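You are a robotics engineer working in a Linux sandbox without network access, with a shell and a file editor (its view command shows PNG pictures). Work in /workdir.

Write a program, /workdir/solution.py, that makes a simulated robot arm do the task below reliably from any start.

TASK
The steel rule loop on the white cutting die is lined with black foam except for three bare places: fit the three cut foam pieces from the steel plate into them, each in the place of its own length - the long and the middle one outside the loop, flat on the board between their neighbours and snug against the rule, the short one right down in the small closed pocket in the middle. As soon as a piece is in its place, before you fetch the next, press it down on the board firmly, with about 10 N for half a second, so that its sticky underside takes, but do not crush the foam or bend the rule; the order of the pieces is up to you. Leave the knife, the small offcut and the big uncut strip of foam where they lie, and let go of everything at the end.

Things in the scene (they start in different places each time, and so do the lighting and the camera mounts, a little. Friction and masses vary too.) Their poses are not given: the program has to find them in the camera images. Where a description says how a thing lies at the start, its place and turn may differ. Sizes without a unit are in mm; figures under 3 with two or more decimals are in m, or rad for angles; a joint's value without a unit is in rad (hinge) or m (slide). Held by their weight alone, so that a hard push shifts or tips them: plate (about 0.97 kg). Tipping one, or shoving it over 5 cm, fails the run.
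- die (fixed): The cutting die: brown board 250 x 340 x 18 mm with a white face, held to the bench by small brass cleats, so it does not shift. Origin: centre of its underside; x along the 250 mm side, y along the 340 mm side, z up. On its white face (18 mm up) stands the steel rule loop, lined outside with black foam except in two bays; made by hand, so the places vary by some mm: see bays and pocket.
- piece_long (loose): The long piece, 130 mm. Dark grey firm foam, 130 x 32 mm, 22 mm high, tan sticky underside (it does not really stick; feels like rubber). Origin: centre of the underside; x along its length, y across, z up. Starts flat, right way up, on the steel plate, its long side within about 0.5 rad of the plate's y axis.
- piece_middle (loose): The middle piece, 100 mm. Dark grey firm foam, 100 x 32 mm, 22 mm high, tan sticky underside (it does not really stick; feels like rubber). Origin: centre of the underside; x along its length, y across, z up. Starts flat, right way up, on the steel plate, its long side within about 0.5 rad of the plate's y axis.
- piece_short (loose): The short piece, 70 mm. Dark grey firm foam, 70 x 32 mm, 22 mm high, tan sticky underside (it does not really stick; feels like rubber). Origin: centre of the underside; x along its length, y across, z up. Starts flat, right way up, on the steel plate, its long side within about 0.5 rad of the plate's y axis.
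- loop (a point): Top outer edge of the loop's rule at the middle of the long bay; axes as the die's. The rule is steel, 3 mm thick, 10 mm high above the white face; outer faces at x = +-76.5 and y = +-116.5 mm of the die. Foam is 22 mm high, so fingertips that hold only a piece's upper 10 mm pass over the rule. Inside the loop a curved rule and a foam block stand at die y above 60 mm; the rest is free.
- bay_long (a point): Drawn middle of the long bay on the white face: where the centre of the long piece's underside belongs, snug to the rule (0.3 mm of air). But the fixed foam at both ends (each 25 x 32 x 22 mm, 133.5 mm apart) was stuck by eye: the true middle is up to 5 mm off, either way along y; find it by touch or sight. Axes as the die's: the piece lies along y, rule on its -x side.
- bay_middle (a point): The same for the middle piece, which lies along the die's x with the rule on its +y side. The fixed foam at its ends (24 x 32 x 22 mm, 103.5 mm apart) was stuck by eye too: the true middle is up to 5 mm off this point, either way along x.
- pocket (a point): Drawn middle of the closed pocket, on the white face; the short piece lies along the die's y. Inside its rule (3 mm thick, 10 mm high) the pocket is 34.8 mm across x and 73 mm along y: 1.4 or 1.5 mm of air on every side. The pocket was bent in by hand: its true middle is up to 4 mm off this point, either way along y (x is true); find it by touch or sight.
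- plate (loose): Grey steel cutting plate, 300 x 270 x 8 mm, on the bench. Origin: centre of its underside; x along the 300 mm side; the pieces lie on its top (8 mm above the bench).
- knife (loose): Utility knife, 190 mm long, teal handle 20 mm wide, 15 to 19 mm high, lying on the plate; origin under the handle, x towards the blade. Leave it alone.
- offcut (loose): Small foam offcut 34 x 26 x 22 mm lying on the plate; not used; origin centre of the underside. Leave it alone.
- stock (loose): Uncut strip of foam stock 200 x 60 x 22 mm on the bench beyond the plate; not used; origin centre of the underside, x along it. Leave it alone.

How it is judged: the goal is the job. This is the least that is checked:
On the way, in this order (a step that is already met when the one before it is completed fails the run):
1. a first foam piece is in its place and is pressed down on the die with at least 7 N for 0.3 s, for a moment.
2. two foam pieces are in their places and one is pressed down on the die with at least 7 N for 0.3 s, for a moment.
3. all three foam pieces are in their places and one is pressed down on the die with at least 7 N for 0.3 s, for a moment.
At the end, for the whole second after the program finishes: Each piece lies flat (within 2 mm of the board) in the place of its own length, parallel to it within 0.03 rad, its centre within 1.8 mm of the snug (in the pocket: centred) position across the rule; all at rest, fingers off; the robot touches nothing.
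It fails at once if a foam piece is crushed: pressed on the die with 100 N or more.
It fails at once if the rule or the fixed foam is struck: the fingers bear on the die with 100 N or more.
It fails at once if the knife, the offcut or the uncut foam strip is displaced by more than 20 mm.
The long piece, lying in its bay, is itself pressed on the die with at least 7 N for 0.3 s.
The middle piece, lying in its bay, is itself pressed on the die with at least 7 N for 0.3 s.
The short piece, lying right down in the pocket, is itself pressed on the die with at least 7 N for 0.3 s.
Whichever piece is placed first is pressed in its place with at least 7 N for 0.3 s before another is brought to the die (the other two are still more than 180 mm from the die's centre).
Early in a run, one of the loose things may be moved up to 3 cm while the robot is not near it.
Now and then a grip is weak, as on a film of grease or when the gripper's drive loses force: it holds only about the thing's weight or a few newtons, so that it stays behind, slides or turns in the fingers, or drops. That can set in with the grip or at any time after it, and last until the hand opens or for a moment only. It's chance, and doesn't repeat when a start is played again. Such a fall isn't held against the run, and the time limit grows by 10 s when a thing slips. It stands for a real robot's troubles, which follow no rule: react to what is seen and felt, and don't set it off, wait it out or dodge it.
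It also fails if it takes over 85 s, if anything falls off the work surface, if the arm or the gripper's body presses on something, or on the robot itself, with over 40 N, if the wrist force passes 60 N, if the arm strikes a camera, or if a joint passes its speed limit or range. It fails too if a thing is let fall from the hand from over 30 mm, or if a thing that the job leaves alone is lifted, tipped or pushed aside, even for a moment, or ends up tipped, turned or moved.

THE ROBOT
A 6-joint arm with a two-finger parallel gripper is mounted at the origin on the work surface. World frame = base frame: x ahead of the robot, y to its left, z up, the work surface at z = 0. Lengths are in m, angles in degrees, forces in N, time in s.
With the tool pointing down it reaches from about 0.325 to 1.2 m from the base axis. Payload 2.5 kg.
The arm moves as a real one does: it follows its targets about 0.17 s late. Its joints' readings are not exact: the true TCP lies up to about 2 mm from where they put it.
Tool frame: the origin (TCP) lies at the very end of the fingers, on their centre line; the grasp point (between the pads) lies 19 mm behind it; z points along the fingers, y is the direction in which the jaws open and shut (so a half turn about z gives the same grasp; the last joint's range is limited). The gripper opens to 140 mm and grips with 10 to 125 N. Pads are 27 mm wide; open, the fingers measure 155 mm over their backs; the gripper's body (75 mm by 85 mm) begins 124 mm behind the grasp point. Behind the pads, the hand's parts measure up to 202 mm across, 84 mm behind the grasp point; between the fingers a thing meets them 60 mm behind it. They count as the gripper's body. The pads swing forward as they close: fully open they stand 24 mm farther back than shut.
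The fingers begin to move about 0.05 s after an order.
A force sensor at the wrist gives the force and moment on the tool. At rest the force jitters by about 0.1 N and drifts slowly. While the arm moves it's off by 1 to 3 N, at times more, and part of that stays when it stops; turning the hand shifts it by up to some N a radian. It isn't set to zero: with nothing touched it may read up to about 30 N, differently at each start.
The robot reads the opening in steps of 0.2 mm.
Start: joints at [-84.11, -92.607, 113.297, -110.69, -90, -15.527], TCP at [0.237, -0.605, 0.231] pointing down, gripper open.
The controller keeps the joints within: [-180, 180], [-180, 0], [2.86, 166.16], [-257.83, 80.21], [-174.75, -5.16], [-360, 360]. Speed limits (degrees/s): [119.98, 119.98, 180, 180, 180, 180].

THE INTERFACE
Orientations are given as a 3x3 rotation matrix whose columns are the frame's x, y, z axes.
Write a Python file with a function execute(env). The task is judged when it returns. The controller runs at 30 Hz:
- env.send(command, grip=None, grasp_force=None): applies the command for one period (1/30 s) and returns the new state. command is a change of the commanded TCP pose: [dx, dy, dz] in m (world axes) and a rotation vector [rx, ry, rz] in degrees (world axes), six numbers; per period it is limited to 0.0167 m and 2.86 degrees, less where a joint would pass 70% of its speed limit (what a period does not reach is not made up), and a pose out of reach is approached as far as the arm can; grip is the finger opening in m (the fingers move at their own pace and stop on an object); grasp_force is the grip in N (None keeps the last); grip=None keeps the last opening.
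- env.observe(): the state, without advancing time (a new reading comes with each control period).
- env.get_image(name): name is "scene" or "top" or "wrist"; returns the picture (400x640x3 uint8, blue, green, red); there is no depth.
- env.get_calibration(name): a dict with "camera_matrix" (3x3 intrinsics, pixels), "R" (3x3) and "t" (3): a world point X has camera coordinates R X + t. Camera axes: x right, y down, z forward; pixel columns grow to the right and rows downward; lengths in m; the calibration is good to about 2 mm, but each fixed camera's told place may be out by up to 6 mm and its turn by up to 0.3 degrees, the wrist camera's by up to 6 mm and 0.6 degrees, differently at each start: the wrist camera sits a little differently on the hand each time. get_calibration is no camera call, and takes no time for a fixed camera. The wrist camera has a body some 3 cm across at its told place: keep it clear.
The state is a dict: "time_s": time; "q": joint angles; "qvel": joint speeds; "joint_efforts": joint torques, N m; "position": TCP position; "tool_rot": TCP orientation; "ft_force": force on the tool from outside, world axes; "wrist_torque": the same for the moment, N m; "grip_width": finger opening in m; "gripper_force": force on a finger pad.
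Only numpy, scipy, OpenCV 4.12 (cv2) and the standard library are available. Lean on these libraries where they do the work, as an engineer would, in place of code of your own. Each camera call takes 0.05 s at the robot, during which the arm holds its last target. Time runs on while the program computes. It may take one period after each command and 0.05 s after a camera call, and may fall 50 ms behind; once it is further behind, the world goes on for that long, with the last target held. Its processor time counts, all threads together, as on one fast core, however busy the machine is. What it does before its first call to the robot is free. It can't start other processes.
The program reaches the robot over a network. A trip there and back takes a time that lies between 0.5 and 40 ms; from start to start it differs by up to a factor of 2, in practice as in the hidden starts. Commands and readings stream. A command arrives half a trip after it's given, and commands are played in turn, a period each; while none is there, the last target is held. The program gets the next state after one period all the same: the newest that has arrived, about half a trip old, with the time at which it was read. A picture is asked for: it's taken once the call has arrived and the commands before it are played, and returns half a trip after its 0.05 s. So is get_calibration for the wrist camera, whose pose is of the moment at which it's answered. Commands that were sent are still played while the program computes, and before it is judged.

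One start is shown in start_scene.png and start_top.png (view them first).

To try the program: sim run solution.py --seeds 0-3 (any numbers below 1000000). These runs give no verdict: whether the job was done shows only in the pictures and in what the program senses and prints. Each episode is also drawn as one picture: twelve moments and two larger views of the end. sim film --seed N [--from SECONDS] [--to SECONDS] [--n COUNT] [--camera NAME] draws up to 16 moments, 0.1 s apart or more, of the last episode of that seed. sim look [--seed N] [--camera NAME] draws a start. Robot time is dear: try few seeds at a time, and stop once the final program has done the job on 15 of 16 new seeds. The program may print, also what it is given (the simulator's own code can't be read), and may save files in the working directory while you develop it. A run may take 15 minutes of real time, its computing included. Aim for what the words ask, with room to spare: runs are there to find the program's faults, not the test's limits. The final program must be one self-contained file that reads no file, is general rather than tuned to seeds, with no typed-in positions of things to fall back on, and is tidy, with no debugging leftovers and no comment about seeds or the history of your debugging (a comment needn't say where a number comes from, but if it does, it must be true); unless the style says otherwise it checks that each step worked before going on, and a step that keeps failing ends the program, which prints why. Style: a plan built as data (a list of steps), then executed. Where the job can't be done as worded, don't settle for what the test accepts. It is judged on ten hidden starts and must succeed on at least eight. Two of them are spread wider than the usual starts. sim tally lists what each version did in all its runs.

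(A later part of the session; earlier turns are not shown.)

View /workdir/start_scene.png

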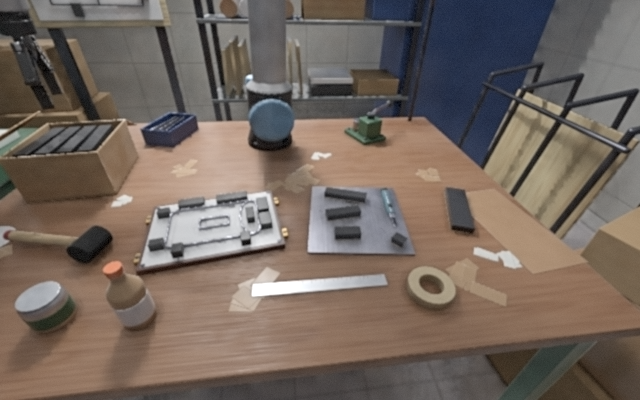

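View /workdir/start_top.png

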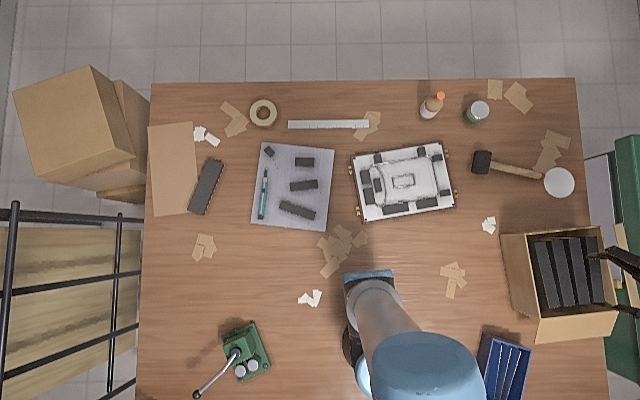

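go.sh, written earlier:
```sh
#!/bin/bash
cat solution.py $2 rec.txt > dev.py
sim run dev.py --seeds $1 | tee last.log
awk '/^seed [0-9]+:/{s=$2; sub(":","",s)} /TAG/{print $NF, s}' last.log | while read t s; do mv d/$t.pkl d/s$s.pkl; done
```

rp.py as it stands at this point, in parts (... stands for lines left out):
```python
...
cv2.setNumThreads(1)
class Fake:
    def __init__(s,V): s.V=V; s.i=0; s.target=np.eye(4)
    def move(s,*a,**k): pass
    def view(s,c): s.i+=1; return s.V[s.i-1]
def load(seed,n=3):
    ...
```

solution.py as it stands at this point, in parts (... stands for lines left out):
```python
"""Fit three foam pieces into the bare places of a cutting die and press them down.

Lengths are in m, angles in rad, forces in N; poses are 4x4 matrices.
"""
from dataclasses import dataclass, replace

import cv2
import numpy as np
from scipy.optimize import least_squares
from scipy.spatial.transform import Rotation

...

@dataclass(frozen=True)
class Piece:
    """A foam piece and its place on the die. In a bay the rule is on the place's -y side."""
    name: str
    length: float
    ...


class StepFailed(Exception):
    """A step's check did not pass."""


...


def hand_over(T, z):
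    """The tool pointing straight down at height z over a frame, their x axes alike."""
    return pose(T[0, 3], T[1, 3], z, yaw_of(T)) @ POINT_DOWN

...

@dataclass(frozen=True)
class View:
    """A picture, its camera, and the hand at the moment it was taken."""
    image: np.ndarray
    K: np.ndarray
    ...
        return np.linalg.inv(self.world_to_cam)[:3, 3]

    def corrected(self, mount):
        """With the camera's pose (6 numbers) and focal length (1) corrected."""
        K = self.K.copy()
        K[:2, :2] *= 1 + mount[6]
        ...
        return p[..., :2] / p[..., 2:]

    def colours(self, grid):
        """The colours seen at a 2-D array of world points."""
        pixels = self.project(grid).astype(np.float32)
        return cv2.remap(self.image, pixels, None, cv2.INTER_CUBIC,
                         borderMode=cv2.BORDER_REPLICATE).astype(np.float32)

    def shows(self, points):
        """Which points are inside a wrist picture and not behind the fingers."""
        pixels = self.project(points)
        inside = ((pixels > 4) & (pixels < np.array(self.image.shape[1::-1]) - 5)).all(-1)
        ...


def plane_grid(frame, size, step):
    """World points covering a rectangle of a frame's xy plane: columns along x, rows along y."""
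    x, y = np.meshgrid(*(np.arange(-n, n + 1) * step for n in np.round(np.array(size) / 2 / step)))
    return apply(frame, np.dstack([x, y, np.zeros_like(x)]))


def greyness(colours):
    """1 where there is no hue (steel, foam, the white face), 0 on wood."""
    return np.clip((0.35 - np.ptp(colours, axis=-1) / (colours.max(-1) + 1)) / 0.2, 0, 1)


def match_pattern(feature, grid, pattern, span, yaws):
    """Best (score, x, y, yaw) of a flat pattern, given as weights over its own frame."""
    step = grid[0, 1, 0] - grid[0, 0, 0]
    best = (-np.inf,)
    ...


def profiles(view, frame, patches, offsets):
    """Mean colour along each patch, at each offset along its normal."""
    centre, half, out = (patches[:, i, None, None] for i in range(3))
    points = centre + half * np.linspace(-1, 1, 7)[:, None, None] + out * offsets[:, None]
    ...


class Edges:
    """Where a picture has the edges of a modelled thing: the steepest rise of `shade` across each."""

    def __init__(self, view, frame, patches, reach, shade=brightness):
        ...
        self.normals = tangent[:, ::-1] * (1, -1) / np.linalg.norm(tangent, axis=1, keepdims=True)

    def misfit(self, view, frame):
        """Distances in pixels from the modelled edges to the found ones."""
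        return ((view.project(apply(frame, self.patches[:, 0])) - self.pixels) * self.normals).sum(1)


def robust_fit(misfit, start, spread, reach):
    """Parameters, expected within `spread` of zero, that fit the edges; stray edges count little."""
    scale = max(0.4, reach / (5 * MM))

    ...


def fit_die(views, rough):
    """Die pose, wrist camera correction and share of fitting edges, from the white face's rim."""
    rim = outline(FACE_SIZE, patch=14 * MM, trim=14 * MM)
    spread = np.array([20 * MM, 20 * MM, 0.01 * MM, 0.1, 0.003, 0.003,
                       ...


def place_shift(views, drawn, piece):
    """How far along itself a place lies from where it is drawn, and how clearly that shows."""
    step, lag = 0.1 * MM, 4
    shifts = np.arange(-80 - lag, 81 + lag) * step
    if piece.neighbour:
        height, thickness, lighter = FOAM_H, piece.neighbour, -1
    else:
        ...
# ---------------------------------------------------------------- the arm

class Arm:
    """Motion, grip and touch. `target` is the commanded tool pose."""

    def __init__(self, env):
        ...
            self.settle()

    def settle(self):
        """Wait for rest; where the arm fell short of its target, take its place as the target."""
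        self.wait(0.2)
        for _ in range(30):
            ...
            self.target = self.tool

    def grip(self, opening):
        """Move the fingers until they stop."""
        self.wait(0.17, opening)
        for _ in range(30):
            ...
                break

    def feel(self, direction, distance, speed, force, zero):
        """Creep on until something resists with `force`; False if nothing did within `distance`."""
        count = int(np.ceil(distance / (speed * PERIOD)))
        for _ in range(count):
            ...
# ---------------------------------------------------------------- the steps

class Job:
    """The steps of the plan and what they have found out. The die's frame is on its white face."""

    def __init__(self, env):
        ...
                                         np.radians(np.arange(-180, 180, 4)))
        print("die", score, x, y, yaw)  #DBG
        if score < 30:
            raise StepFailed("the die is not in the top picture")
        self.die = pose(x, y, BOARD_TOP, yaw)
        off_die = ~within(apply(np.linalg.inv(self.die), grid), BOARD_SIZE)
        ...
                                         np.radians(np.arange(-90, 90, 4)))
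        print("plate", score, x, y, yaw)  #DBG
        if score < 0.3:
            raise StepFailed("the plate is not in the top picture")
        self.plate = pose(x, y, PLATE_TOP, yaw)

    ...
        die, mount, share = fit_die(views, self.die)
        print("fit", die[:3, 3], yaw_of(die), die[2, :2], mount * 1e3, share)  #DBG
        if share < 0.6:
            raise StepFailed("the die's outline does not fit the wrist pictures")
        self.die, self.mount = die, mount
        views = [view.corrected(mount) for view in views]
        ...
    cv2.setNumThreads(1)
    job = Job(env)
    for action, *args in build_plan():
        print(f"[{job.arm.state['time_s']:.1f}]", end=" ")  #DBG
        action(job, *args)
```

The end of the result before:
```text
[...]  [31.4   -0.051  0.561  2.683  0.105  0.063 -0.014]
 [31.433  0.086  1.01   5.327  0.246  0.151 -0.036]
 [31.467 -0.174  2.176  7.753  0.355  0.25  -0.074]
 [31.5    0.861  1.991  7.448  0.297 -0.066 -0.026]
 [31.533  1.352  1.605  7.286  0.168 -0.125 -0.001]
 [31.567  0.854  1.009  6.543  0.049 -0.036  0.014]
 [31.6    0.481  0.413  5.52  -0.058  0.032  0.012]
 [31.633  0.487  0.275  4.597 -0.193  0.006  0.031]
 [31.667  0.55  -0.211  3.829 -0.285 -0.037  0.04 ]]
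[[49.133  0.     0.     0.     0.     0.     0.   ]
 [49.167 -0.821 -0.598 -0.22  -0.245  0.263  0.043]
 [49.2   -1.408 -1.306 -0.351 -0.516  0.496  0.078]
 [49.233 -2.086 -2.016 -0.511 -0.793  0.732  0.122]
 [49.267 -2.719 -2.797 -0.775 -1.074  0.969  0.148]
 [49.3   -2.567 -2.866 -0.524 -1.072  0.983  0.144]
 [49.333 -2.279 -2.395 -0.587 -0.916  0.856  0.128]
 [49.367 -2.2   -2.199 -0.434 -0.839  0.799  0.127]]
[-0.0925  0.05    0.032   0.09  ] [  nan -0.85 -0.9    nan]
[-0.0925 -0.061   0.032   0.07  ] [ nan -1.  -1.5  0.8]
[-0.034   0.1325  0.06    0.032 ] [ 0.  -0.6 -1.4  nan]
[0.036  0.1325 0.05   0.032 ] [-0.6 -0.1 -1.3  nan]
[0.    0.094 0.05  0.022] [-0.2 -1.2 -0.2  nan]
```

```bash
cd /workdir; cat > solution.py <<'E'
"""Fit three foam pieces into the bare places of a cutting die and press them down.

The top camera finds the die and the plate roughly. Wrist pictures of the die then give its pose,
the wrist camera's true mounting and the true middles of the places. Each piece is picked by its
upper edge, measured in the hand, lowered and pushed to the rule by feel, and pressed with the shut
fingertips. `build_plan` lists the steps; `execute` runs them and goes back when a check fails.

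Lengths are in m, angles in rad, forces in N; poses are 4x4 matrices.
"""
from collections import Counter
from dataclasses import dataclass, replace
from typing import Callable, NamedTuple

import cv2
import numpy as np
from scipy.optimize import least_squares
from scipy.spatial.transform import Rotation

MM = 1e-3
PERIOD = 1 / 30
UP = np.array([0.0, 0.0, 1.0])

# The things.
FOAM_W, FOAM_H = 32 * MM, 22 * MM
FOAM_ROUNDING = 0.45 * MM   # a foam edge shows this far inside its true place
PLATE_SIZE, PLATE_TOP = (300 * MM, 270 * MM), 8 * MM
BOARD_SIZE, BOARD_TOP = (250 * MM, 340 * MM), 18 * MM
FACE_SIZE = (234 * MM, 324 * MM)
LOOP_SIZE = (153 * MM, 233 * MM)
RULE_T, RULE_H = 3 * MM, 10 * MM
# Fixed foam away from the bays, as measured in pictures: x, y, size x, size y on the die.
LINING = np.array([[-92.5, 50, 32, 90], [-92.5, -62, 32, 70], [-34, 132.5, 60, 32],
                   [36, 132.5, 50, 32], [0, 94, 50, 22]]) * MM
# Middle of the free strip of the die between the pocket and the loop.
LANE = (47 * MM, -25 * MM)

# The hand and its motion.
SPEED, TURN_RATE = 0.46, np.radians(80)
HAND_YAW = -np.pi / 2       # the hand works within a quarter turn of this
WIDE, AJAR, SHUT = 140 * MM, 46 * MM, 0.0
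PAD_W, PAD_T = 27 * MM, 8 * MM
SENSOR_LEVER = 0.36         # from the fingertips up to the point the wrist moment is taken about
GRIP_FORCE = 30.0
GRIP_HEIGHT = 13 * MM       # of the fingertips over a held piece's underside
CARRY_Z = BOARD_TOP + FOAM_H + GRIP_HEIGHT + 10 * MM
RULE_GAP = 1.5 * MM         # kept from the rule while a piece goes down into a bay
PRESS_FORCE, PRESS_TIME = 10.0, 0.55
MAX_FAILURES = 3


class Piece(NamedTuple):
    """A foam piece and its place on the die."""
    name: str
    length: float
    drawn: tuple        # x, y, z, yaw of the place on the white face
    gap: float          # free length of the place
    neighbour: float    # length of the fixed foam at its ends; 0 for the pocket

    @property
    def size(self):
        return self.length, FOAM_W


PIECES = (
    Piece("long", 130 * MM, (92.8 * MM, 0.0, 0.0, np.pi / 2), 133.5 * MM, 25 * MM),
    Piece("middle", 100 * MM, (0.0, -132.8 * MM, 0.0, 0.0), 103.5 * MM, 24 * MM),
    Piece("short", 70 * MM, (0.0, 0.0, 0.0, np.pi / 2), 73 * MM, 0.0),
)


class StepFailed(Exception):
    """A step's check did not pass."""


def require(condition, complaint):
    if not condition:
        raise StepFailed(complaint)


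# ---------------------------------------------------------------- geometry

def pose(x=0.0, y=0.0, z=0.0, yaw=0.0, pitch=0.0, roll=0.0):
    T = np.eye(4)
    T[:3, :3] = cv2.Rodrigues(yaw * UP)[0] @ cv2.Rodrigues(np.array([roll, pitch, 0.0]))[0]
    T[:3, 3] = x, y, z
    return T


POINT_DOWN = pose(roll=np.pi)
GRASP = pose(z=GRIP_HEIGHT) @ POINT_DOWN    # the tool in a held piece's frame, and the reverse


def apply(T, points):
    return points @ T[:3, :3].T + T[:3, 3]


def local(T, points):
    return (points - T[:3, 3]) @ T[:3, :3]


def yaw_of(T):
    return np.arctan2(T[1, 0], T[0, 0])


def handy(T):
    """A frame or its half turn, whichever the hand lines up with more easily."""
    return T if np.cos(yaw_of(T) - HAND_YAW) >= 0 else T @ pose(yaw=np.pi)


def hand_over(T, z):
    """The tool pointing straight down at height z over a frame, their x axes alike."""
    return pose(T[0, 3], T[1, 3], z, yaw_of(T)) @ POINT_DOWN


def corners(size, z=0.0):
    return np.array([[a * size[0] / 2, b * size[1] / 2, z] for a in (1, -1) for b in (1, -1)])


def plane_grid(frame, size, step):
    """World points covering a rectangle of a frame's xy plane: columns along x, rows along y."""
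    x, y = np.meshgrid(*(np.arange(-n, n + 1) * step for n in np.round(np.array(size) / 2 / step)))
    return apply(frame, np.dstack([x, y, np.zeros_like(x)]))


def within(points, size, margin=0.0):
    return (abs(points[..., 0]) < size[0] / 2 + margin) & (abs(points[..., 1]) < size[1] / 2 + margin)


def fixed_foam(die, places):
    """(frame, size) of each foam block that is stuck on the die."""
    blocks = [(die @ pose(*block[:2]), block[2:]) for block in LINING]
    for piece, place in places.items():
        if piece.neighbour:
            blocks += [(place @ pose(end * (piece.gap + piece.neighbour) / 2), (piece.neighbour, FOAM_W))
                       for end in (1, -1)]
    return blocks


DRAWN_FOAM = fixed_foam(pose(), {piece: pose(*piece.drawn) for piece in PIECES})


def over_drawn_foam(points, margin=0.0):
    return np.any([within(local(frame, points), size, margin) for frame, size in DRAWN_FOAM], axis=0)


# ---------------------------------------------------------------- pictures

@dataclass(frozen=True)
class View:
    """A picture, its camera, and the hand at the moment it was taken."""
    image: np.ndarray
    K: np.ndarray
    world_to_cam: np.ndarray
    tool: np.ndarray
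    opening: float

    @property
    def eye(self):
        return local(self.world_to_cam, np.zeros(3))

    def corrected(self, mount):
        """With the camera's pose (6 numbers) and focal length (1) corrected."""
        K = self.K.copy()
        K[:2, :2] *= 1 + mount[6]
        return replace(self, K=K, world_to_cam=pose(*mount[:6]) @ self.world_to_cam)

    def project(self, points):
        p = apply(self.world_to_cam, points) @ self.K.T
        return p[..., :2] / p[..., 2:]

    def colours(self, grid):
        """The colours seen at a 2-D array of world points."""
        pixels = self.project(grid).astype(np.float32)
        return cv2.remap(self.image, pixels, None, cv2.INTER_CUBIC,
                         borderMode=cv2.BORDER_REPLICATE).astype(np.float32)

    def shows(self, points):
        """Which points are inside a wrist picture and not behind the fingers."""
        pixels = self.project(points)
        inside = ((pixels > 4) & (pixels < np.array(self.image.shape[1::-1]) - 5)).all(-1)
        eye = local(self.tool, self.eye)
        rays = local(self.tool, points) - eye
        at_tips = eye - rays * eye[2] / rays[..., 2:]
        ahead = at_tips[..., 0] > PAD_W / 2 + 3 * MM
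        between = abs(at_tips[..., 1]) < self.opening / 2 - 2 * MM
        return inside & (ahead | between)

    def clear_of(self, blocks, grid):
        """Which of a 2-D array of points are not in line with any of the foam blocks."""
        mask = np.zeros(self.image.shape[:2], np.uint8)
        for frame, size in blocks:
            box = np.vstack([corners(np.add(size, 5 * MM), z) for z in (0, FOAM_H)])
            cv2.fillConvexPoly(mask, cv2.convexHull(self.project(apply(frame, box)).round().astype(np.int32)), 1)
        return cv2.remap(mask, self.project(grid).astype(np.float32), None, cv2.INTER_NEAREST) == 0


def brightness(colours):
    return np.log(colours.max(-1) + 10)


def dullness(colours):
    return -colours.min(-1) / 400


def greyness(colours):
    """1 where there is no hue (steel, foam, the white face), 0 on wood."""
    return np.clip((0.35 - np.ptp(colours, axis=-1) / (colours.max(-1) + 1)) / 0.2, 0, 1)


# ---------------------------------------------------------------- rough search

def contrast(high, low):
    return high / high.sum() - low / low.sum()


def die_pattern(points):
    face, foam = within(points, FACE_SIZE), over_drawn_foam(points)
    rim = within(points, FACE_SIZE, 15 * MM) & ~face
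    border = face & ~foam & ~within(points, LOOP_SIZE)
    return (contrast(border, rim) + contrast(face & ~foam, foam)) / 2


def plate_pattern(points):
    plate = within(points, PLATE_SIZE)
    return contrast(plate, within(points, PLATE_SIZE, 25 * MM) & ~plate)


def match_pattern(feature, grid, pattern, yaws):
    """Best (score, x, y, yaw) of a flat pattern, given as weights over its own frame."""
    step = grid[0, 1, 0] - grid[0, 0, 0]
    matches = []
    for yaw in yaws:
        weights = pattern(plane_grid(pose(yaw=-yaw), (0.48, 0.48), step)).astype(np.float32)
        _, score, _, (col, row) = cv2.minMaxLoc(cv2.filter2D(feature, -1, weights))
        matches.append((score, *grid[row, col, :2], yaw))
    return max(matches)


def search_piece(view, centre, radius, piece, yaws, blocks):
    """Best (score, pose) of a piece around a frame: plain, grey, and darker than all four sides.

    The known foam `blocks` count neither for nor against a side, and cannot make up the piece.
    """
    step = 2 * MM
    half_l, half_w, reach = (round(d / step) for d in (piece.length / 2, FOAM_W / 2, radius))
    span = 2 * radius + piece.length + 6 * step
    grid = plane_grid(centre @ pose(z=0.8 * FOAM_H), (span, span), step)
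    colours = view.colours(grid)
    layers = np.dstack([brightness(colours), greyness(colours), view.shows(grid) & view.clear_of(blocks, grid)])
    mid, core = len(grid) // 2, (2 * half_l - 7, 2 * half_w - 7)
    near = slice(mid - reach, mid + reach + 1)
    best = (-np.inf, centre)
    for yaw in yaws:
        turn = cv2.getRotationMatrix2D((mid, mid), np.degrees(yaw), 1)
        level, grey, free = cv2.split(cv2.warpAffine(layers, turn, grid.shape[:2]))
        sides, flaws = [], 0.3 * (1 - cv2.blur(grey, core))
        for axis, half, window in ((1, half_l, (1, 2 * half_w - 3)), (0, half_w, (2 * half_l - 3, 1))):
            slope = np.clip(2 * np.gradient(level, axis=axis), -0.3, 0.3)
            flaws += cv2.blur(abs(slope), core)
            for out in (1, -1):
                rise = cv2.blur(out * slope * free + 0.1 * (1 - free), window)
                sides.append(np.roll(cv2.dilate(rise, None), -out * half, axis)[near, near])
        novelty = np.minimum(cv2.blur(free, core)[near, near] / 0.4, 1)
        score = novelty * (np.min(sides, 0) + np.mean(sides, 0)) / 2 - flaws[near, near]
        _, top, _, (col, row) = cv2.minMaxLoc(score)
        if top > best[0]:
            best = (top, centre @ pose(yaw=yaw) @ pose((col - reach) * step, (row - reach) * step))
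    return best


# ---------------------------------------------------------------- fine measurement

def outline(size, z=0.0, patch=8 * MM, trim=3 * MM):
    """A rectangle's sides cut into patches, each a centre, a half span and an outward normal."""
    patches = []
    for axis in (0, 1):
        length = size[1 - axis] - 2 * trim
        count = max(2, round(length / patch))
        half = np.eye(3)[1 - axis] * length / count / 2
        for out in (np.eye(3)[axis], -np.eye(3)[axis]):
            patches += [(out * size[axis] / 2 + UP * z + half * (2 * i + 1 - count), half, out)
                        for i in range(count)]
    return np.array(patches)


def profiles(view, frame, patches, offsets):
    """Mean colour along each patch, at each offset along its normal."""
    centre, half, out = (patches[:, i, None, None] for i in range(3))
    points = centre + half * np.linspace(-1, 1, 7)[:, None, None] + out * offsets[:, None]
    colours = view.colours(apply(frame, points).reshape(-1, len(offsets), 3))
    return colours.reshape(points.shape).mean(1)


def facing(view, frame, patches):
    """How squarely the wall under each patch is seen (a tangent); negative if it is hidden."""
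    rays = local(frame, view.eye) - patches[:, 0]
    return (rays * patches[:, 2]).sum(1) / rays[:, 2]


class Edges:
    """Where a picture has the edges of a modelled thing: the steepest rise of `shade` across each."""

    def __init__(self, view, frame, patches, reach, shade=brightness):
        step, lag = (0.1 * MM, 5) if reach < 4 * MM else (0.5 * MM, 1)
        count = round(reach / step) + lag
        offsets = np.arange(-count, count + 1) * step
        level = shade(profiles(view, frame, patches, offsets))
        rise = level[:, 2 * lag:] - level[:, :-2 * lag]
        found = patches[:, 0] + patches[:, 2] * offsets[lag + rise.argmax(1), None]
        in_sight = view.shows(apply(frame, found))
        good = in_sight & (rise.max(1) > 0.08)
        self.sought, self.patches, found = patches[in_sight], patches[good], found[good]
        self.pixels = view.project(apply(frame, found))
        tangent = view.project(apply(frame, found + self.patches[:, 1])) - self.pixels
        self.normals = tangent[:, ::-1] * (1, -1) / np.linalg.norm(tangent, axis=1, keepdims=True)

    def misfit(self, view, frame):
        """Distances in pixels from the modelled edges to the found ones."""
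        return ((view.project(apply(frame, self.patches[:, 0])) - self.pixels) * self.normals).sum(1)


def robust_fit(misfit, start, spread, reach):
    """Parameters, expected within `spread` of zero, that fit the edges; stray edges count little."""
    scale = max(0.4, reach / (4 * MM))

    def residuals(p):
        r = misfit(p * spread) / scale
        return np.concatenate([scale * np.sign(r) * np.sqrt(np.log1p(r * r)), 0.5 * p])

    return least_squares(residuals, start / spread, method="lm", ftol=1e-4).x * spread


def fit_die(views, rough):
    """Die pose, wrist camera correction and share of fitting edges, from the white face's rim."""
    rim = outline(FACE_SIZE, patch=14 * MM, trim=14 * MM)
    spread = np.array([20 * MM, 20 * MM, 0.01 * MM, 0.1, 0.003, 0.003,
                       4 * MM, 4 * MM, 4 * MM, 0.01, 0.01, 0.01, 0.005])
    p = np.zeros(len(spread))

    def misfit(p):
        die = rough @ pose(*p[:6])
        return np.concatenate([e.misfit(v.corrected(p[6:]), die) for v, e in zip(views, edges)])

    for reach in np.array([26, 8, 2]) * MM:
        die, edges = rough @ pose(*p[:6]), []
        for view in views:
            rays = local(die, view.eye) - rim[:, 0]
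            hidden = over_drawn_foam(rim[:, 0] + rays * FOAM_H / rays[:, 2:], 6 * MM)
            edges.append(Edges(view.corrected(p[6:]), die, rim[~hidden], reach, dullness))
        p = robust_fit(misfit, p, spread, reach)
    share = np.sum(abs(misfit(p)) < 0.6) / max(1, sum(len(e.sought) for e in edges))
    return rough @ pose(*p[:6]), p[6:], share


def place_shift(views, drawn, piece):
    """How far along itself a place lies from where it is drawn, and how clearly that shows.

    The clue is the top of what ends the place: dark foam for a bay, light steel for the pocket.
    """
    lag = 4
    shifts = np.arange(-70 - lag, 71 + lag) * 0.1 * MM
    if piece.neighbour:
        z, sign = FOAM_H, 1
        inner, outer = piece.gap / 2 + FOAM_ROUNDING, piece.gap / 2 + piece.neighbour - FOAM_ROUNDING
    else:
        z, sign = RULE_H, -1
        inner, outer = piece.gap / 2, piece.gap / 2 + RULE_T
    patches = np.array([[[end * x, 0, z], [0, 10 * MM, 0], [end * out, 0, 0]]
                        for end in (1, -1) for x, out in ((inner, -1), (outer, 1))])
    score, count = np.zeros(len(shifts) - 2 * lag), 0
    for view in views:
        usable = view.shows(apply(drawn, patches[:, :1] + corners((16 * MM, 20 * MM)))).all(1)
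        if piece.neighbour:
            usable &= facing(view, drawn, patches) < 0.05
        levels = brightness(profiles(view, drawn, patches, shifts))
        for level, out in zip(levels[usable], patches[usable, 2, 0]):
            score += sign * (level[2 * lag:] - level[:-2 * lag])[::int(out)]
            count += 1
    return shifts[lag + score.argmax()], score.max() / max(count, 1)


def fit_piece(views, rough, piece, spread, reaches):
    """A piece's pose from its top's outline, and the lesser share of ends or sides found there."""
    top = outline(np.subtract(piece.size, 2 * FOAM_ROUNDING), FOAM_H)
    p, spread = np.zeros(6), np.array(spread)

    def misfit(p):
        frame = rough @ pose(*p)
        return np.concatenate([e.misfit(v, frame) for v, e in zip(views, edges)])

    for reach in reaches:
        frame = rough @ pose(*p)
        edges = [Edges(v, frame, top[facing(v, frame, top) < 0.24], reach) for v in views]
        p = robust_fit(misfit, p, spread, reach)
    sought = abs(np.vstack([e.sought[:, 2, :2] for e in edges])).sum(0)
    fitting = abs(np.vstack([e.patches[:, 2, :2] for e in edges])[abs(misfit(p)) < 1.5]).sum(0)
    return rough @ pose(*p), min(fitting / np.maximum(sought, 1))


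# ---------------------------------------------------------------- the arm

class Arm:
    """Motion, grip and touch. `target` is the commanded tool pose."""

    def __init__(self, env):
        self.env = env
        self.state = env.observe()
        self.target = self.tool

    @property
    def tool(self):
        T = np.eye(4)
        T[:3, :3], T[:3, 3] = self.state["tool_rot"], self.state["position"]
        return T

    @property
    def opening(self):
        return self.state["grip_width"]

    @property
    def holding(self):
        return abs(self.opening - FOAM_W) < 6 * MM

    def step(self, shift=(0, 0, 0), turn=(0, 0, 0), grip=None):
        """One control period; returns the wrist's force and moment as six numbers."""
        self.state = self.env.send([*shift, *np.degrees(turn)], grip=grip, grasp_force=GRIP_FORCE)
        T = np.eye(4)
        T[:3, :3] = Rotation.from_rotvec(turn).as_matrix() @ self.target[:3, :3]
        T[:3, 3] = self.target[:3, 3] + shift
        self.target = T
        return np.r_[self.state["ft_force"], self.state["wrist_torque"]]

    def wait(self, seconds, grip=None):
        """Hold still; returns the mean wrist reading."""
        return np.mean([self.step(grip=grip) for _ in range(round(seconds / PERIOD))], axis=0)

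    def move(self, goal, grip=None, speed=SPEED, settle=True, loaded=False):
        """A straight move with smooth ramps; a `loaded` one ends as soon as the hand is empty."""
        shift = goal[:3, 3] - self.target[:3, 3]
        turn = Rotation.from_matrix(goal[:3, :3] @ self.target[:3, :3].T).as_rotvec()
        swing = np.angle(complex(*goal[:2, 3]) / complex(*self.target[:2, 3]))
        cruise = max(np.linalg.norm(shift) / speed, np.linalg.norm(turn) / TURN_RATE,
                     abs(swing) / (0.85 * TURN_RATE), abs(turn[2] - swing) / (1.4 * TURN_RATE), 0.01)
        ramp = min(0.3, np.sqrt(0.4 * cruise))
        shares = np.convolve(np.ones(int(np.ceil(max(cruise, ramp) / PERIOD))),
                             np.hanning(round(ramp / PERIOD) + 3)[1:-1])
        for share in shares / shares.sum():
            self.step(share * shift, share * turn, grip)
            if loaded and not self.holding:
                return
        if settle:
            self.settle()

    def rise_to(self, z):
        if z > self.target[2, 3]:
            self.move(pose(z=z - self.target[2, 3]) @ self.target, settle=False)

    def settle(self):
        """Wait for rest; where the arm fell short of its target, take its place as the target."""
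        self.wait(0.2)
        for _ in range(30):
            before, read_at = self.tool, self.state["time_s"]
            self.step()
            change = abs(self.tool - before)
            if self.state["time_s"] > read_at and change[:3, 3].max() < 0.08 * MM and change[:3, :3].max() < 5e-4:
                break
        short = abs(self.tool - self.target)
        if short[:3, 3].max() > 0.8 * MM or short[:3, :3].max() > 0.005:
            print("RESYNC", short[:3, 3] * 1e3, short[:3, :3].max())  #DBG
            self.target = self.tool

    def grip(self, opening):
        """Move the fingers until they stop."""
        self.wait(0.17, opening)
        for _ in range(30):
            before = self.opening
            self.wait(2 * PERIOD)
            if abs(self.opening - before) < 0.3 * MM:
                break

    def feel(self, direction, distance, speed, force, zero):
        """Creep on until something resists with `force`; False if nothing did within `distance`."""
        count = int(np.ceil(distance / (speed * PERIOD)))
        for _ in range(count):
            if (zero - self.step(direction * distance / count))[:3] @ direction > force:
                lead = (self.target - self.tool)[:3, 3] @ direction
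                self.step(-direction * max(lead - 0.25 * MM, 0))
                return True
        return False

    def view(self, camera):
        image, calibration = self.env.get_image(camera), self.env.get_calibration(camera)
        T = np.eye(4)
        T[:3, :3], T[:3, 3] = calibration["R"], calibration["t"]
        self.state = self.env.observe()
        return View(image, np.array(calibration["camera_matrix"], float), T, self.tool, self.opening)


# ---------------------------------------------------------------- the steps

class Job:
    """The steps of the plan and what they have found out. The die's frame is on its white face."""

    def __init__(self, env):
        self.arm = Arm(env)
        self.mount = np.zeros(7)    # correction of the wrist camera
        self.eye_in_tool = None
        self.die = self.plate = None
        self.places = {}            # where each piece belongs
        self.lying = {}             # where each piece was last known to be
        self.strayed = set()        # pieces that were not left lying flat at a known height
        self.in_hand = None         # the held piece in the tool's frame

    def look(self):
        return self.arm.view("wrist").corrected(self.mount)

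    def look_down_on(self, frame, z, grip):
        """A picture with the wrist camera straight over a frame and the fingertips at height z."""
        self.arm.rise_to(min(z, CARRY_Z + 15 * MM))
        self.arm.move(hand_over(frame, z) @ pose(*-self.eye_in_tool[:2]), grip)
        return self.look()

    def overview(self, frame, z=0.19, yaw=HAND_YAW):
        """A picture with a frame in the middle of what the fingers leave free."""
        return self.look_down_on(pose(*frame[:2, 3], yaw=yaw) @ pose(x=0.05 + 0.2 * z), z, WIDE)

    def other_foam(self, piece):
        others = [(frame, other.size) for other, frame in self.lying.items() if other != piece]
        return fixed_foam(self.die, self.places) + others

    def require_held(self, piece):
        self.lying[piece] = self.arm.tool @ self.in_hand
        require(self.arm.holding, "it is not in the fingers")

    def find_die_and_plate(self):
        view = self.arm.view("top")
        grid = plane_grid(pose(x=0.6, z=BOARD_TOP), (1.0, 1.6), 6 * MM)
        colours = view.colours(grid)
        score, x, y, yaw = match_pattern(colours.min(-1), grid, die_pattern, np.radians(np.arange(-180, 180, 4)))
        print("die %.1f %.3f %.3f %.2f" % (score, x, y, yaw), end=" ")  #DBG
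        require(score > 30, "the die is not in the top picture")
        self.die = pose(x, y, BOARD_TOP, yaw)
        grey = greyness(colours) * ~within(local(self.die, grid), BOARD_SIZE)
        score, x, y, yaw = match_pattern(grey, grid, plate_pattern, np.radians(np.arange(-90, 90, 4)))
        print("plate %.2f %.3f %.3f %.2f" % (score, x, y, yaw))  #DBG
        require(score > 0.25, "the plate is not in the top picture")
        self.plate = pose(x, y, PLATE_TOP, yaw)

    def survey_die(self):
        """Measure the die, its places and the wrist camera from several heights and turns."""
        self.mount = np.zeros(7)
        view = self.look()
        self.eye_in_tool = local(view.tool, view.eye)
        stations = ((0.0, 0.0, 0.24, 0.6), (0.0, -0.07, 0.09, 0.9), (0.04, 0.0, 0.09, 0.0),
                    (0.0, 0.0, 0.10, -0.8), (0.0, 0.0, 0.22, -0.6))
        views = [self.overview(self.die @ pose(x, y), z, HAND_YAW + turn) for x, y, z, turn in stations]
        die, mount, share = fit_die(views, self.die)
        print("fit", die[:3, 3], round(yaw_of(die), 4), die[2, :2], (mount * 1e3).round(1), round(share, 2), end=" ")  #DBG
        require(share > 0.6, "the die's outline does not fit the wrist pictures")
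        self.die, self.mount = die, mount
        views = [view.corrected(mount) for view in views]
        self.eye_in_tool = local(views[0].tool, views[0].eye)
        for piece in PIECES:
            drawn = handy(die @ pose(*piece.drawn))
            shift, clarity = place_shift(views, drawn, piece)
            print("%s %.1f (%.2f)" % (piece.name, shift * 1e3, clarity), end=" ")  #DBG
            require(clarity > 0.03, f"the ends of the {piece.name} piece's place cannot be made out")
            self.places[piece] = drawn @ pose(x=shift)
        print()  #DBG

    def survey_plate(self):
        view = self.overview(self.plate)
        self.lying = {}
        for piece in PIECES:
            score, found = search_piece(view, self.plate, 0.15, piece, np.radians(np.arange(0, 180, 4)),
                                        self.other_foam(piece))
            print("%s %.2f" % (piece.name, score), found[:2, 3], round(yaw_of(found), 2), end=" ")  #DBG
            require(score > 0.04, f"the {piece.name} piece is not on the plate")
            self.lying[piece] = found
        print()  #DBG

    def search(self, view, piece, around, radius, heights, yaws):
        """Best (score, pose) of a piece near a frame, lying at one of the given heights."""
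        return max((search_piece(view, pose(*around[:2, 3], z, yaw_of(around)), radius, piece,
                                 np.radians(yaws), self.other_foam(piece)) for z in heights),
                   key=lambda match: match[0])

    def locate(self, piece):
        """Measure where a piece lies, from close by."""
        if piece in self.strayed:
            return self.locate_strayed(piece)
        rough = handy(self.lying[piece])
        self.strayed.add(piece)
        for _ in range(3):
            view = self.look_down_on(rough @ pose(x=piece.length / 2), CARRY_Z, AJAR + 30 * MM)
            score, found = self.search(view, piece, rough, 0.04, [rough[2, 3]], np.arange(-30, 31, 3))
            print("near %.2f" % score, end=" ")  #DBG
            moved, rough = np.linalg.norm((found - rough)[:2, 3]), found
            if moved < 12 * MM:
                break
        found, share = fit_piece([view], rough, piece, (0.01, 0.01, 0.1 * MM, 0.1, 1e-4, 1e-4), (5 * MM, 2 * MM))
        print("locate %.2f" % share, found[:3, 3], round(yaw_of(found), 3))  #DBG
        require(share > 0.45, "its outline is not where it was expected")
        self.lying[piece] = found

    def locate_strayed(self, piece):
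        """Find a piece that may lie at any height and slant, near where it was last known to be."""
        last, heights = handy(self.lying[piece]), (4 * MM, BOARD_TOP + 4 * MM, BOARD_TOP + FOAM_H)
        view = self.overview(last, 0.15, yaw_of(last))
        score, rough = self.search(view, piece, last, 0.12, heights, np.arange(-90, 90, 5))
        print("stray %.2f" % score, rough[:3, 3], round(yaw_of(rough), 3), end=" ")  #DBG
        require(score > 0.04, "it is not to be seen")
        rough = rough if np.cos(yaw_of(rough) - HAND_YAW) > -0.3 else handy(rough)
        views = [self.look_down_on(rough @ pose(x, y), CARRY_Z + 25 * MM, WIDE)
                 for x, y in ((piece.length / 2 + 10 * MM, 25 * MM), (piece.length / 2 - 35 * MM, -25 * MM))]
        fits = [fit_piece(views + [view], rough @ pose(pitch=pitch), piece,
                          (0.01, 0.01, 0.01, 0.1, 0.2, 0.1), (8 * MM, 4 * MM, 2 * MM)) for pitch in (0, 0.2, -0.2)]
        found, share = max(fits, key=lambda fit: fit[1])
        print("fit %.2f" % share, found[:3, 3], round(yaw_of(found), 3), found[2, :2])  #DBG
        self.lying[piece] = rough
        require(share > 0.35 and found[2, 2] > 0.8, "it does not lie so that it can be picked up")
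        found[2, 3] = max(found[2, 3], 0.0)
        self.lying[piece] = found

    def free_grasp(self, piece):
        """The grasp nearest a piece's middle at which the fingers meet no other foam."""
        def blocked(x):
            pads = plane_grid(self.lying[piece] @ pose(x) @ GRASP, (PAD_W, AJAR + 2 * PAD_T), 2 * MM)
            return sum(np.sum(within(local(frame, pads), size, 1 * MM) & (pads[..., 2] < frame[2, 3] + FOAM_H))
                       for frame, size in self.other_foam(piece))

        limit = piece.length / 2 - PAD_W / 2
        return pose(min((x for x in sorted(np.arange(-10, 11) * 5 * MM, key=abs) if abs(x) < limit),
                        key=blocked)) @ GRASP

    def pick(self, piece):
        arm, grasp = self.arm, self.free_grasp(piece)
        goal = self.lying[piece] @ grasp
        arm.move(goal @ pose(z=-30 * MM), AJAR, settle=False)
        arm.move(goal @ pose(z=-13 * MM), speed=0.08)
        stopped = arm.feel(goal[:3, 2], 13 * MM, 0.015, 4.0, arm.wait(PERIOD))
        require(not stopped, "the fingers met something on the way down")
        arm.wait(0.2)
        arm.grip(SHUT)
        self.in_hand = np.linalg.inv(grasp)
        self.require_held(piece)
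        print("grip %.1f %.1f" % (arm.opening * 1e3, arm.state["gripper_force"]), grasp[0, 3])  #DBG
        arm.rise_to(max(CARRY_Z, goal[2, 3] + 15 * MM) + abs(goal[2, 0]) * piece.length / 2)
        arm.wait(0.1)
        self.require_held(piece)

    def carry(self, piece):
        """Bring a piece next to its place, where it shows against white, and measure it in the hand."""
        place = self.places[piece]
        stop = place @ pose(x=-25 * MM) if piece.neighbour else self.lane()
        self.arm.move(hand_over(stop, max(CARRY_Z, self.arm.target[2, 3])), loaded=True)
        self.require_held(piece)
        view = self.look()
        held, share = fit_piece([view], view.tool @ self.in_hand, piece,
                                (10 * MM, 0.5 * MM, 2 * MM, 0.003, 0.005, 1e-4), (10 * MM, 4 * MM, 1.5 * MM))
        in_hand = np.linalg.inv(view.tool) @ held
        print("held %.2f" % share, (in_hand[:3, 3] * 1e3).round(2), in_hand[1:3, 0], self.arm.opening, round(self.arm.state["gripper_force"], 1))  #DBG
        require(share > 0.55 and abs(in_hand[2, 3] - GRIP_HEIGHT) < 3.5 * MM, "it has shifted in the fingers")
        self.in_hand = pose(*in_hand[:2, 3]) @ GRASP

    def lane(self):
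        return handy(self.die @ pose(*LANE, yaw=np.pi / 2))

    def lower_onto(self, spot, free_above):
        """Lower the held piece by feel; returns how high it stopped, and where along it it bears."""
        arm = self.arm
        seated = spot @ np.linalg.inv(self.in_hand)
        arm.move(hand_over(seated, arm.target[2, 3]), settle=False, loaded=True)
        arm.move(pose(z=free_above + 5 * MM) @ seated, speed=0.08, loaded=True)
        if not arm.holding:
            return -np.inf, 0.0
        zero = arm.wait(0.1)
        if not (arm.feel(-UP, free_above + 2.5 * MM, 0.02, 4.0, zero) or arm.feel(-UP, 6 * MM, 0.005, 2.5, zero)):
            return -np.inf, 0.0
        height = arm.tool[2, 3] - seated[2, 3]
        force, moment = (arm.wait(0.13) - zero).reshape(2, 3) @ arm.tool[:3, :3]
        print("lower %.2f" % (height * 1e3), force.round(1), "at %.3f" % ((SENSOR_LEVER * force[0] - moment[1]) / min(force[2], -1.0)), round(self.arm.state["gripper_force"], 1))  #DBG
        return height, (SENSOR_LEVER * force[0] - moment[1]) / min(force[2], -1.0)

    def towards_rule(self, piece):
        across = self.places[piece][:3, 1]
        return across * np.sign((self.die - self.places[piece])[:3, 3] @ across)

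    def insert(self, piece):
        aim = self.places[piece]
        if piece.neighbour:
            aim = pose(*-RULE_GAP * self.towards_rule(piece)) @ aim
        height, bearing = self.lower_onto(aim, FOAM_H if piece.neighbour else RULE_H)
        self.require_held(piece)
        if height > 5 * MM:
            self.places[piece] = self.places[piece] @ pose(x=-np.sign(bearing) * 0.8 * MM)
        require(height < 5 * MM, f"it caught {height / MM:.0f} mm above the board")
        self.arm.move(aim @ pose(z=max(height, 0.0) + 0.6 * MM) @ np.linalg.inv(self.in_hand))

    def snug(self, piece):
        """Slide the held piece up to the rule."""
        arm, inward = self.arm, self.towards_rule(piece)
        touched = arm.feel(inward, RULE_GAP + 3 * MM, 0.004, 2.0, arm.wait(0.1))
        arm.wait(0.1)
        print("snug", touched, ((np.linalg.inv(self.places[piece]) @ arm.tool @ self.in_hand)[:3, 3] * 1e3).round(2))  #DBG
        self.require_held(piece)
        require(touched, "the rule was not felt")

    def release(self, piece):
        self.arm.grip(AJAR)
        self.arm.move(hand_over(self.arm.target, BOARD_TOP + FOAM_H + 4 * MM), AJAR + 14 * MM)
        require(self.arm.opening > AJAR, "the fingers did not open")

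    def inspect(self, piece):
        """See that a piece lies square in its place."""
        place = self.places[piece]
        seen, share = fit_piece([self.look()], place, piece,
                                (1 * MM, 5 * MM, 0.01 * MM, 0.05, 1e-4, 1e-4), (3 * MM, 1.5 * MM))
        off = np.linalg.inv(place) @ seen
        print("inspect %.2f" % share, (off[:2, 3] * 1e3).round(2), round(yaw_of(off), 4))  #DBG
        require(abs(off[1, 3]) < 1.5 * MM and abs(yaw_of(off)) < 0.025, "it does not lie square in its place")
        self.lying[piece] = seen

    def press(self, piece):
        """Press on the middle of a piece with the shut fingertips."""
        arm = self.arm
        arm.grip(SHUT)
        require(arm.opening < 5 * MM, "it stands proud of its place")
        zero = arm.wait(0.1)
        require(arm.feel(-UP, 8 * MM, 0.004, 1.5, zero), "its top was not felt")
        pressed = 0.0
        force = arm.wait(0.1)[2] - zero[2]
        for _ in range(round(3 / PERIOD)):
            ease = np.clip((force - PRESS_FORCE) * 0.005 * MM, -0.1 * MM, 0.1 * MM)
            force = arm.step(ease * UP)[2] - zero[2]
            pressed = pressed + PERIOD if abs(force - PRESS_FORCE) < 1.5 else 0.0
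            if pressed >= PRESS_TIME:
                break
        print("press", _, round(force, 1), round(arm.tool[2, 3] * 1e3, 2))  #DBG
        require(pressed >= PRESS_TIME, "the pressing force did not hold")
        arm.rise_to(BOARD_TOP + FOAM_H + 12 * MM)
        arm.wait(0.1)
        arm.grip(AJAR + 14 * MM)

    def empty_hand(self, piece):
        """After a failed step: lay a piece that is still held on the free strip of the die."""
        arm = self.arm
        if arm.holding:
            arm.rise_to(CARRY_Z + 15 * MM)
            height, _ = self.lower_onto(self.lane(), FOAM_H)
            self.lying[piece] = arm.tool @ self.in_hand
            if abs(height) < 5 * MM:
                self.lying[piece] = self.lane()
                self.strayed.discard(piece)
        arm.grip(AJAR)
        arm.rise_to(CARRY_Z)


# ---------------------------------------------------------------- the plan

class Step(NamedTuple):
    action: Callable
    args: tuple     # nothing, or the piece that is handled
    retry_from: int

    def __str__(self):
        return " ".join([self.action.__name__.replace("_", " "), *(f"({p.name} piece)" for p in self.args)])


def build_plan():
    plan = [Step(Job.find_die_and_plate, (), 0), Step(Job.survey_die, (), 1), Step(Job.survey_plate, (), 2)]
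    for piece in PIECES:
        actions = [Job.locate, Job.pick, Job.carry, Job.insert, Job.snug, Job.release, Job.press, Job.inspect]
        if not piece.neighbour:
            actions.remove(Job.snug)
        plan += [Step(action, (piece,), len(plan)) for action in actions]
    return plan


def execute(env):
    cv2.setNumThreads(1)
    plan, job = build_plan(), Job(env)
    failures, index = Counter(), 0
    while index < len(plan):
        step = plan[index]
        try:
            print(f"[{job.arm.state['time_s']:.1f}]", end=" ")  #DBG
            step.action(job, *step.args)
            index += 1
        except StepFailed as reason:
            print(f"{step} failed: {reason}")
            failures[index] += 1
            if step.args:
                job.empty_hand(*step.args)
            if failures[index] == MAX_FAILURES:
                print(f"Giving up: {step} failed {MAX_FAILURES} times.")
                return
            index = step.retry_from
    job.arm.move(hand_over(job.arm.target, CARRY_Z + 30 * MM))
    print("All three pieces are in their places and pressed down.")
E
sed -i 's/def move(s,\*a,\*\*k): pass/def move(s,*a,**k): pass\n    rise_to=move/' rp.py
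./go.sh 1-3
```

```text
seed 1: ran (57.46 s, 0.63 s of it while the program computed)
  peaks (forces smoothed over 0.04 s; joint_speed as a share of its limit): {'wrist_N': 10.87, 'joint_speed': 0.6}
  printed:
    [0.0] die 107.5 0.444 -0.054 0.63 plate 0.93 0.444 0.336 0.10
    [0.1] fit [ 0.4477 -0.0614  0.018 ] 0.6247 [-0.0008  0.0011] [ -1.9   1.5   2.1 -10.9  -4.3  -5.1   2.3] 1.0 long 1.2 (0.42) middle 1.0 (0.66) short -0.3 (0.24) 
    [7.8] long 0.16 [0.3633 0.2837] 1.85 middle 0.19 [0.4532 0.3007] 1.99 short 0.18 [0.5453 0.3096] 1.43 
    [9.5] near 0.21 locate 1.00 [0.3642 0.2832 0.008 ] -1.307
    [10.9] grip 30.2 30.1 0.0
    [13.9] held 1.00 [ 0.16 -0.55 13.58] [-0.0003 -0.0024] 0.029999 29.7
    [15.4] lower 0.31 [-1.2  0.6 -7.8] at 0.001 30.1
    [18.7] snug True [-0.08 -0.69  0.97]
    [19.7] [20.5] press 26 10.3 39.09
    [24.3] inspect 0.50 [ 0.97 -0.26] 0.0024
    [24.4] near 0.16 locate 1.00 [0.4515 0.2991 0.008 ] -1.178
    [26.2] grip 30.0 30.1 0.0
    [29.2] held 1.00 [ 0.63 -0.52 13.06] [-0.0002 -0.0016] 0.031373 10.8
    [31.1] [35.0] snug True [-0.06  0.31  0.81]
    [35.8] [36.6] press 29 10.1 39.1
    [40.4] inspect 0.50 [-0.3   1.18] 0.0013
    [40.5] near 0.21 locate 1.00 [0.5461 0.3108 0.008 ] -1.726
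    [42.7] grip 30.0 30.1 0.0
    [45.9] held 1.00 [ 0.89 -0.42 12.76] [-0.     -0.0009] 0.029999 29.8
    [47.4] lower 0.36 [-1.1  0.4 -7.8] at 0.003 30.2
    [50.7] [51.5] press 26 10.1 39.11
    [55.3] inspect 0.94 [-0.02  0.3 ] -0.0065
    All three pieces are in their places and pressed down.
    TAG d64dbc14
seed 2: ran (58.18 s, 0.59 s of it while the program computed)
  peaks (forces smoothed over 0.04 s; joint_speed as a share of its limit): {'wrist_N': 10.24, 'joint_speed': 0.64}
  printed:
    [0.0] die 95.8 0.534 -0.150 -0.56 plate 0.93 0.492 0.234 -0.10
    [0.1] fit [ 0.5351 -0.1519  0.018 ] -0.5764 [-0.0016  0.0015] [ 2.8  4.1  3.7 -3.8  0.5 -0.7  0.6] 1.0 long -2.0 (0.42) middle -3.9 (0.67) short 2.8 (0.25) 
    [7.6] long 0.21 [0.5804 0.1872] 1.43 middle 0.23 [0.3971 0.201 ] 1.36 short 0.18 [0.4871 0.2033] 1.15 
    [9.4] near 0.15 locate 1.00 [0.5812 0.1881 0.008 ] -1.749
    [10.9] grip 30.2 29.9 0.0
    [13.9] held 1.00 [ 0.14 -0.74 14.47] [-0.0001 -0.002 ] 0.030228 29.5
    [15.6] lower 0.39 [-0.2  1.  -6.6] at 0.011 29.9
    [18.9] snug True [0.03 0.09 1.17]
    [19.7] [20.5] press 36 9.9 39.07
    [24.6] inspect 0.50 [0.5  0.79] -0.0018
    [24.7] near 0.22 locate 1.00 [0.3985 0.2021 0.008 ] -1.764
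    [26.8] grip 30.0 30.2 0.0
    [29.9] held 1.00 [ 0.5  -0.71 13.66] [-0.0001 -0.0014] 0.029999 29.8
    [31.8] lower 0.43 [-0.5 -0.1 -7. ] at 0.013 30.1
    [35.2] snug True [-0.01  0.13  1.06]
    [36.0] [36.9] press 31 10.1 39.11
    [40.8] inspect 0.50 [0.02 0.12] 0.0028
    [40.9] near 0.15 locate 1.00 [0.4869 0.2045 0.008 ] -1.973
    [43.1] grip 30.0 30.2 0.0
    [46.3] held 1.00 [ 0.64 -0.72 13.88] [-0.0003 -0.001 ] 0.029999 29.8
    [48.0] lower 0.25 [-0.1  0.8 -7.4] at 0.009 30.2
    [51.2] [52.1] press 32 10.1 39.06
    [56.0] inspect 0.81 [0.08 0.65] -0.0088
    All three pieces are in their places and pressed down.
    TAG d64dbc14
seed 3: ran (57.93 s, 0.71 s of it while the program computed)
  peaks (forces smoothed over 0.04 s; joint_speed as a share of its limit): {'wrist_N': 10.33, 'joint_speed': 0.53}
  printed:
    [0.0] die 97.9 0.438 -0.234 0.14 plate 0.82 0.534 0.240 -0.31
    [0.1] fit [ 0.4366 -0.227   0.018 ] 0.1094 [0.0002 0.0007] [  2.9  -0.3  -0.2 -11.5  -7.3  -4.    2.1] 0.99 long 0.7 (0.52) middle 3.0 (0.56) short 0.0 (0.25) 
    [7.4] long 0.24 [0.4403 0.2372] 1.01 middle 0.16 [0.6083 0.1847] 1.5 short 0.19 [0.5265 0.2059] 0.94 
    [9.4] near 0.24 locate 1.00 [0.44   0.2373 0.008 ] -2.153
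    [10.8] grip 30.0 30.2 0.0
    [13.8] held 0.70 [ 0.33 -0.58 14.11] [-0.0005 -0.0015] 0.029999 29.8
    [15.7] lower 0.22 [-1.   0.4 -7.4] at 0.004 30.2
    [19.1] snug True [ 0.01 -0.46  0.95]
    [20.0] [20.8] press 30 10.2 39.1
    [24.7] inspect 0.50 [0.42 0.14] 0.0026
    [24.8] near 0.18 locate 1.00 [0.6112 0.1834 0.008 ] -1.618
    [26.8] grip 30.0 30.0 0.0
    [29.8] held 1.00 [ 0.6  -0.52 13.53] [-0.     -0.0016] 0.029999 29.7
    [31.9] lower 0.31 [ 0.7  1.1 -7.9] at 0.011 30.2
    [35.2] snug True [-0.01  0.67  1.08]
    [35.9] [36.7] press 31 9.9 39.11
    [40.6] inspect 0.50 [-0.19  1.47] -0.0024
    [40.7] near 0.16 locate 0.83 [0.528  0.2036 0.008 ] -2.232
    [43.1] grip 30.0 30.3 0.0
    [46.2] held 1.00 [ 0.4  -0.62 13.91] [-0.0004  0.    ] 0.029999 29.9
    [48.0] lower 0.31 [-1.   0.5 -7.1] at 0.006 30.3
    [51.2] [52.0] press 26 10.2 39.13
    [55.8] inspect 0.81 [0.54 0.36] 0.0108
    All three pieces are in their places and pressed down.
    TAG d64dbc14
seed 1 drawn, picture: /workdir/pics/film_7_1.png
seed 2 drawn, picture: /workdir/pics/film_7_2.png
seed 3 drawn, picture: /workdir/pics/film_7_3.png
3 run
mv: cannot stat 'd/d64dbc14.pkl': No such file or directory
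mv: cannot stat 'd/d64dbc14.pkl': No such file or directory
```

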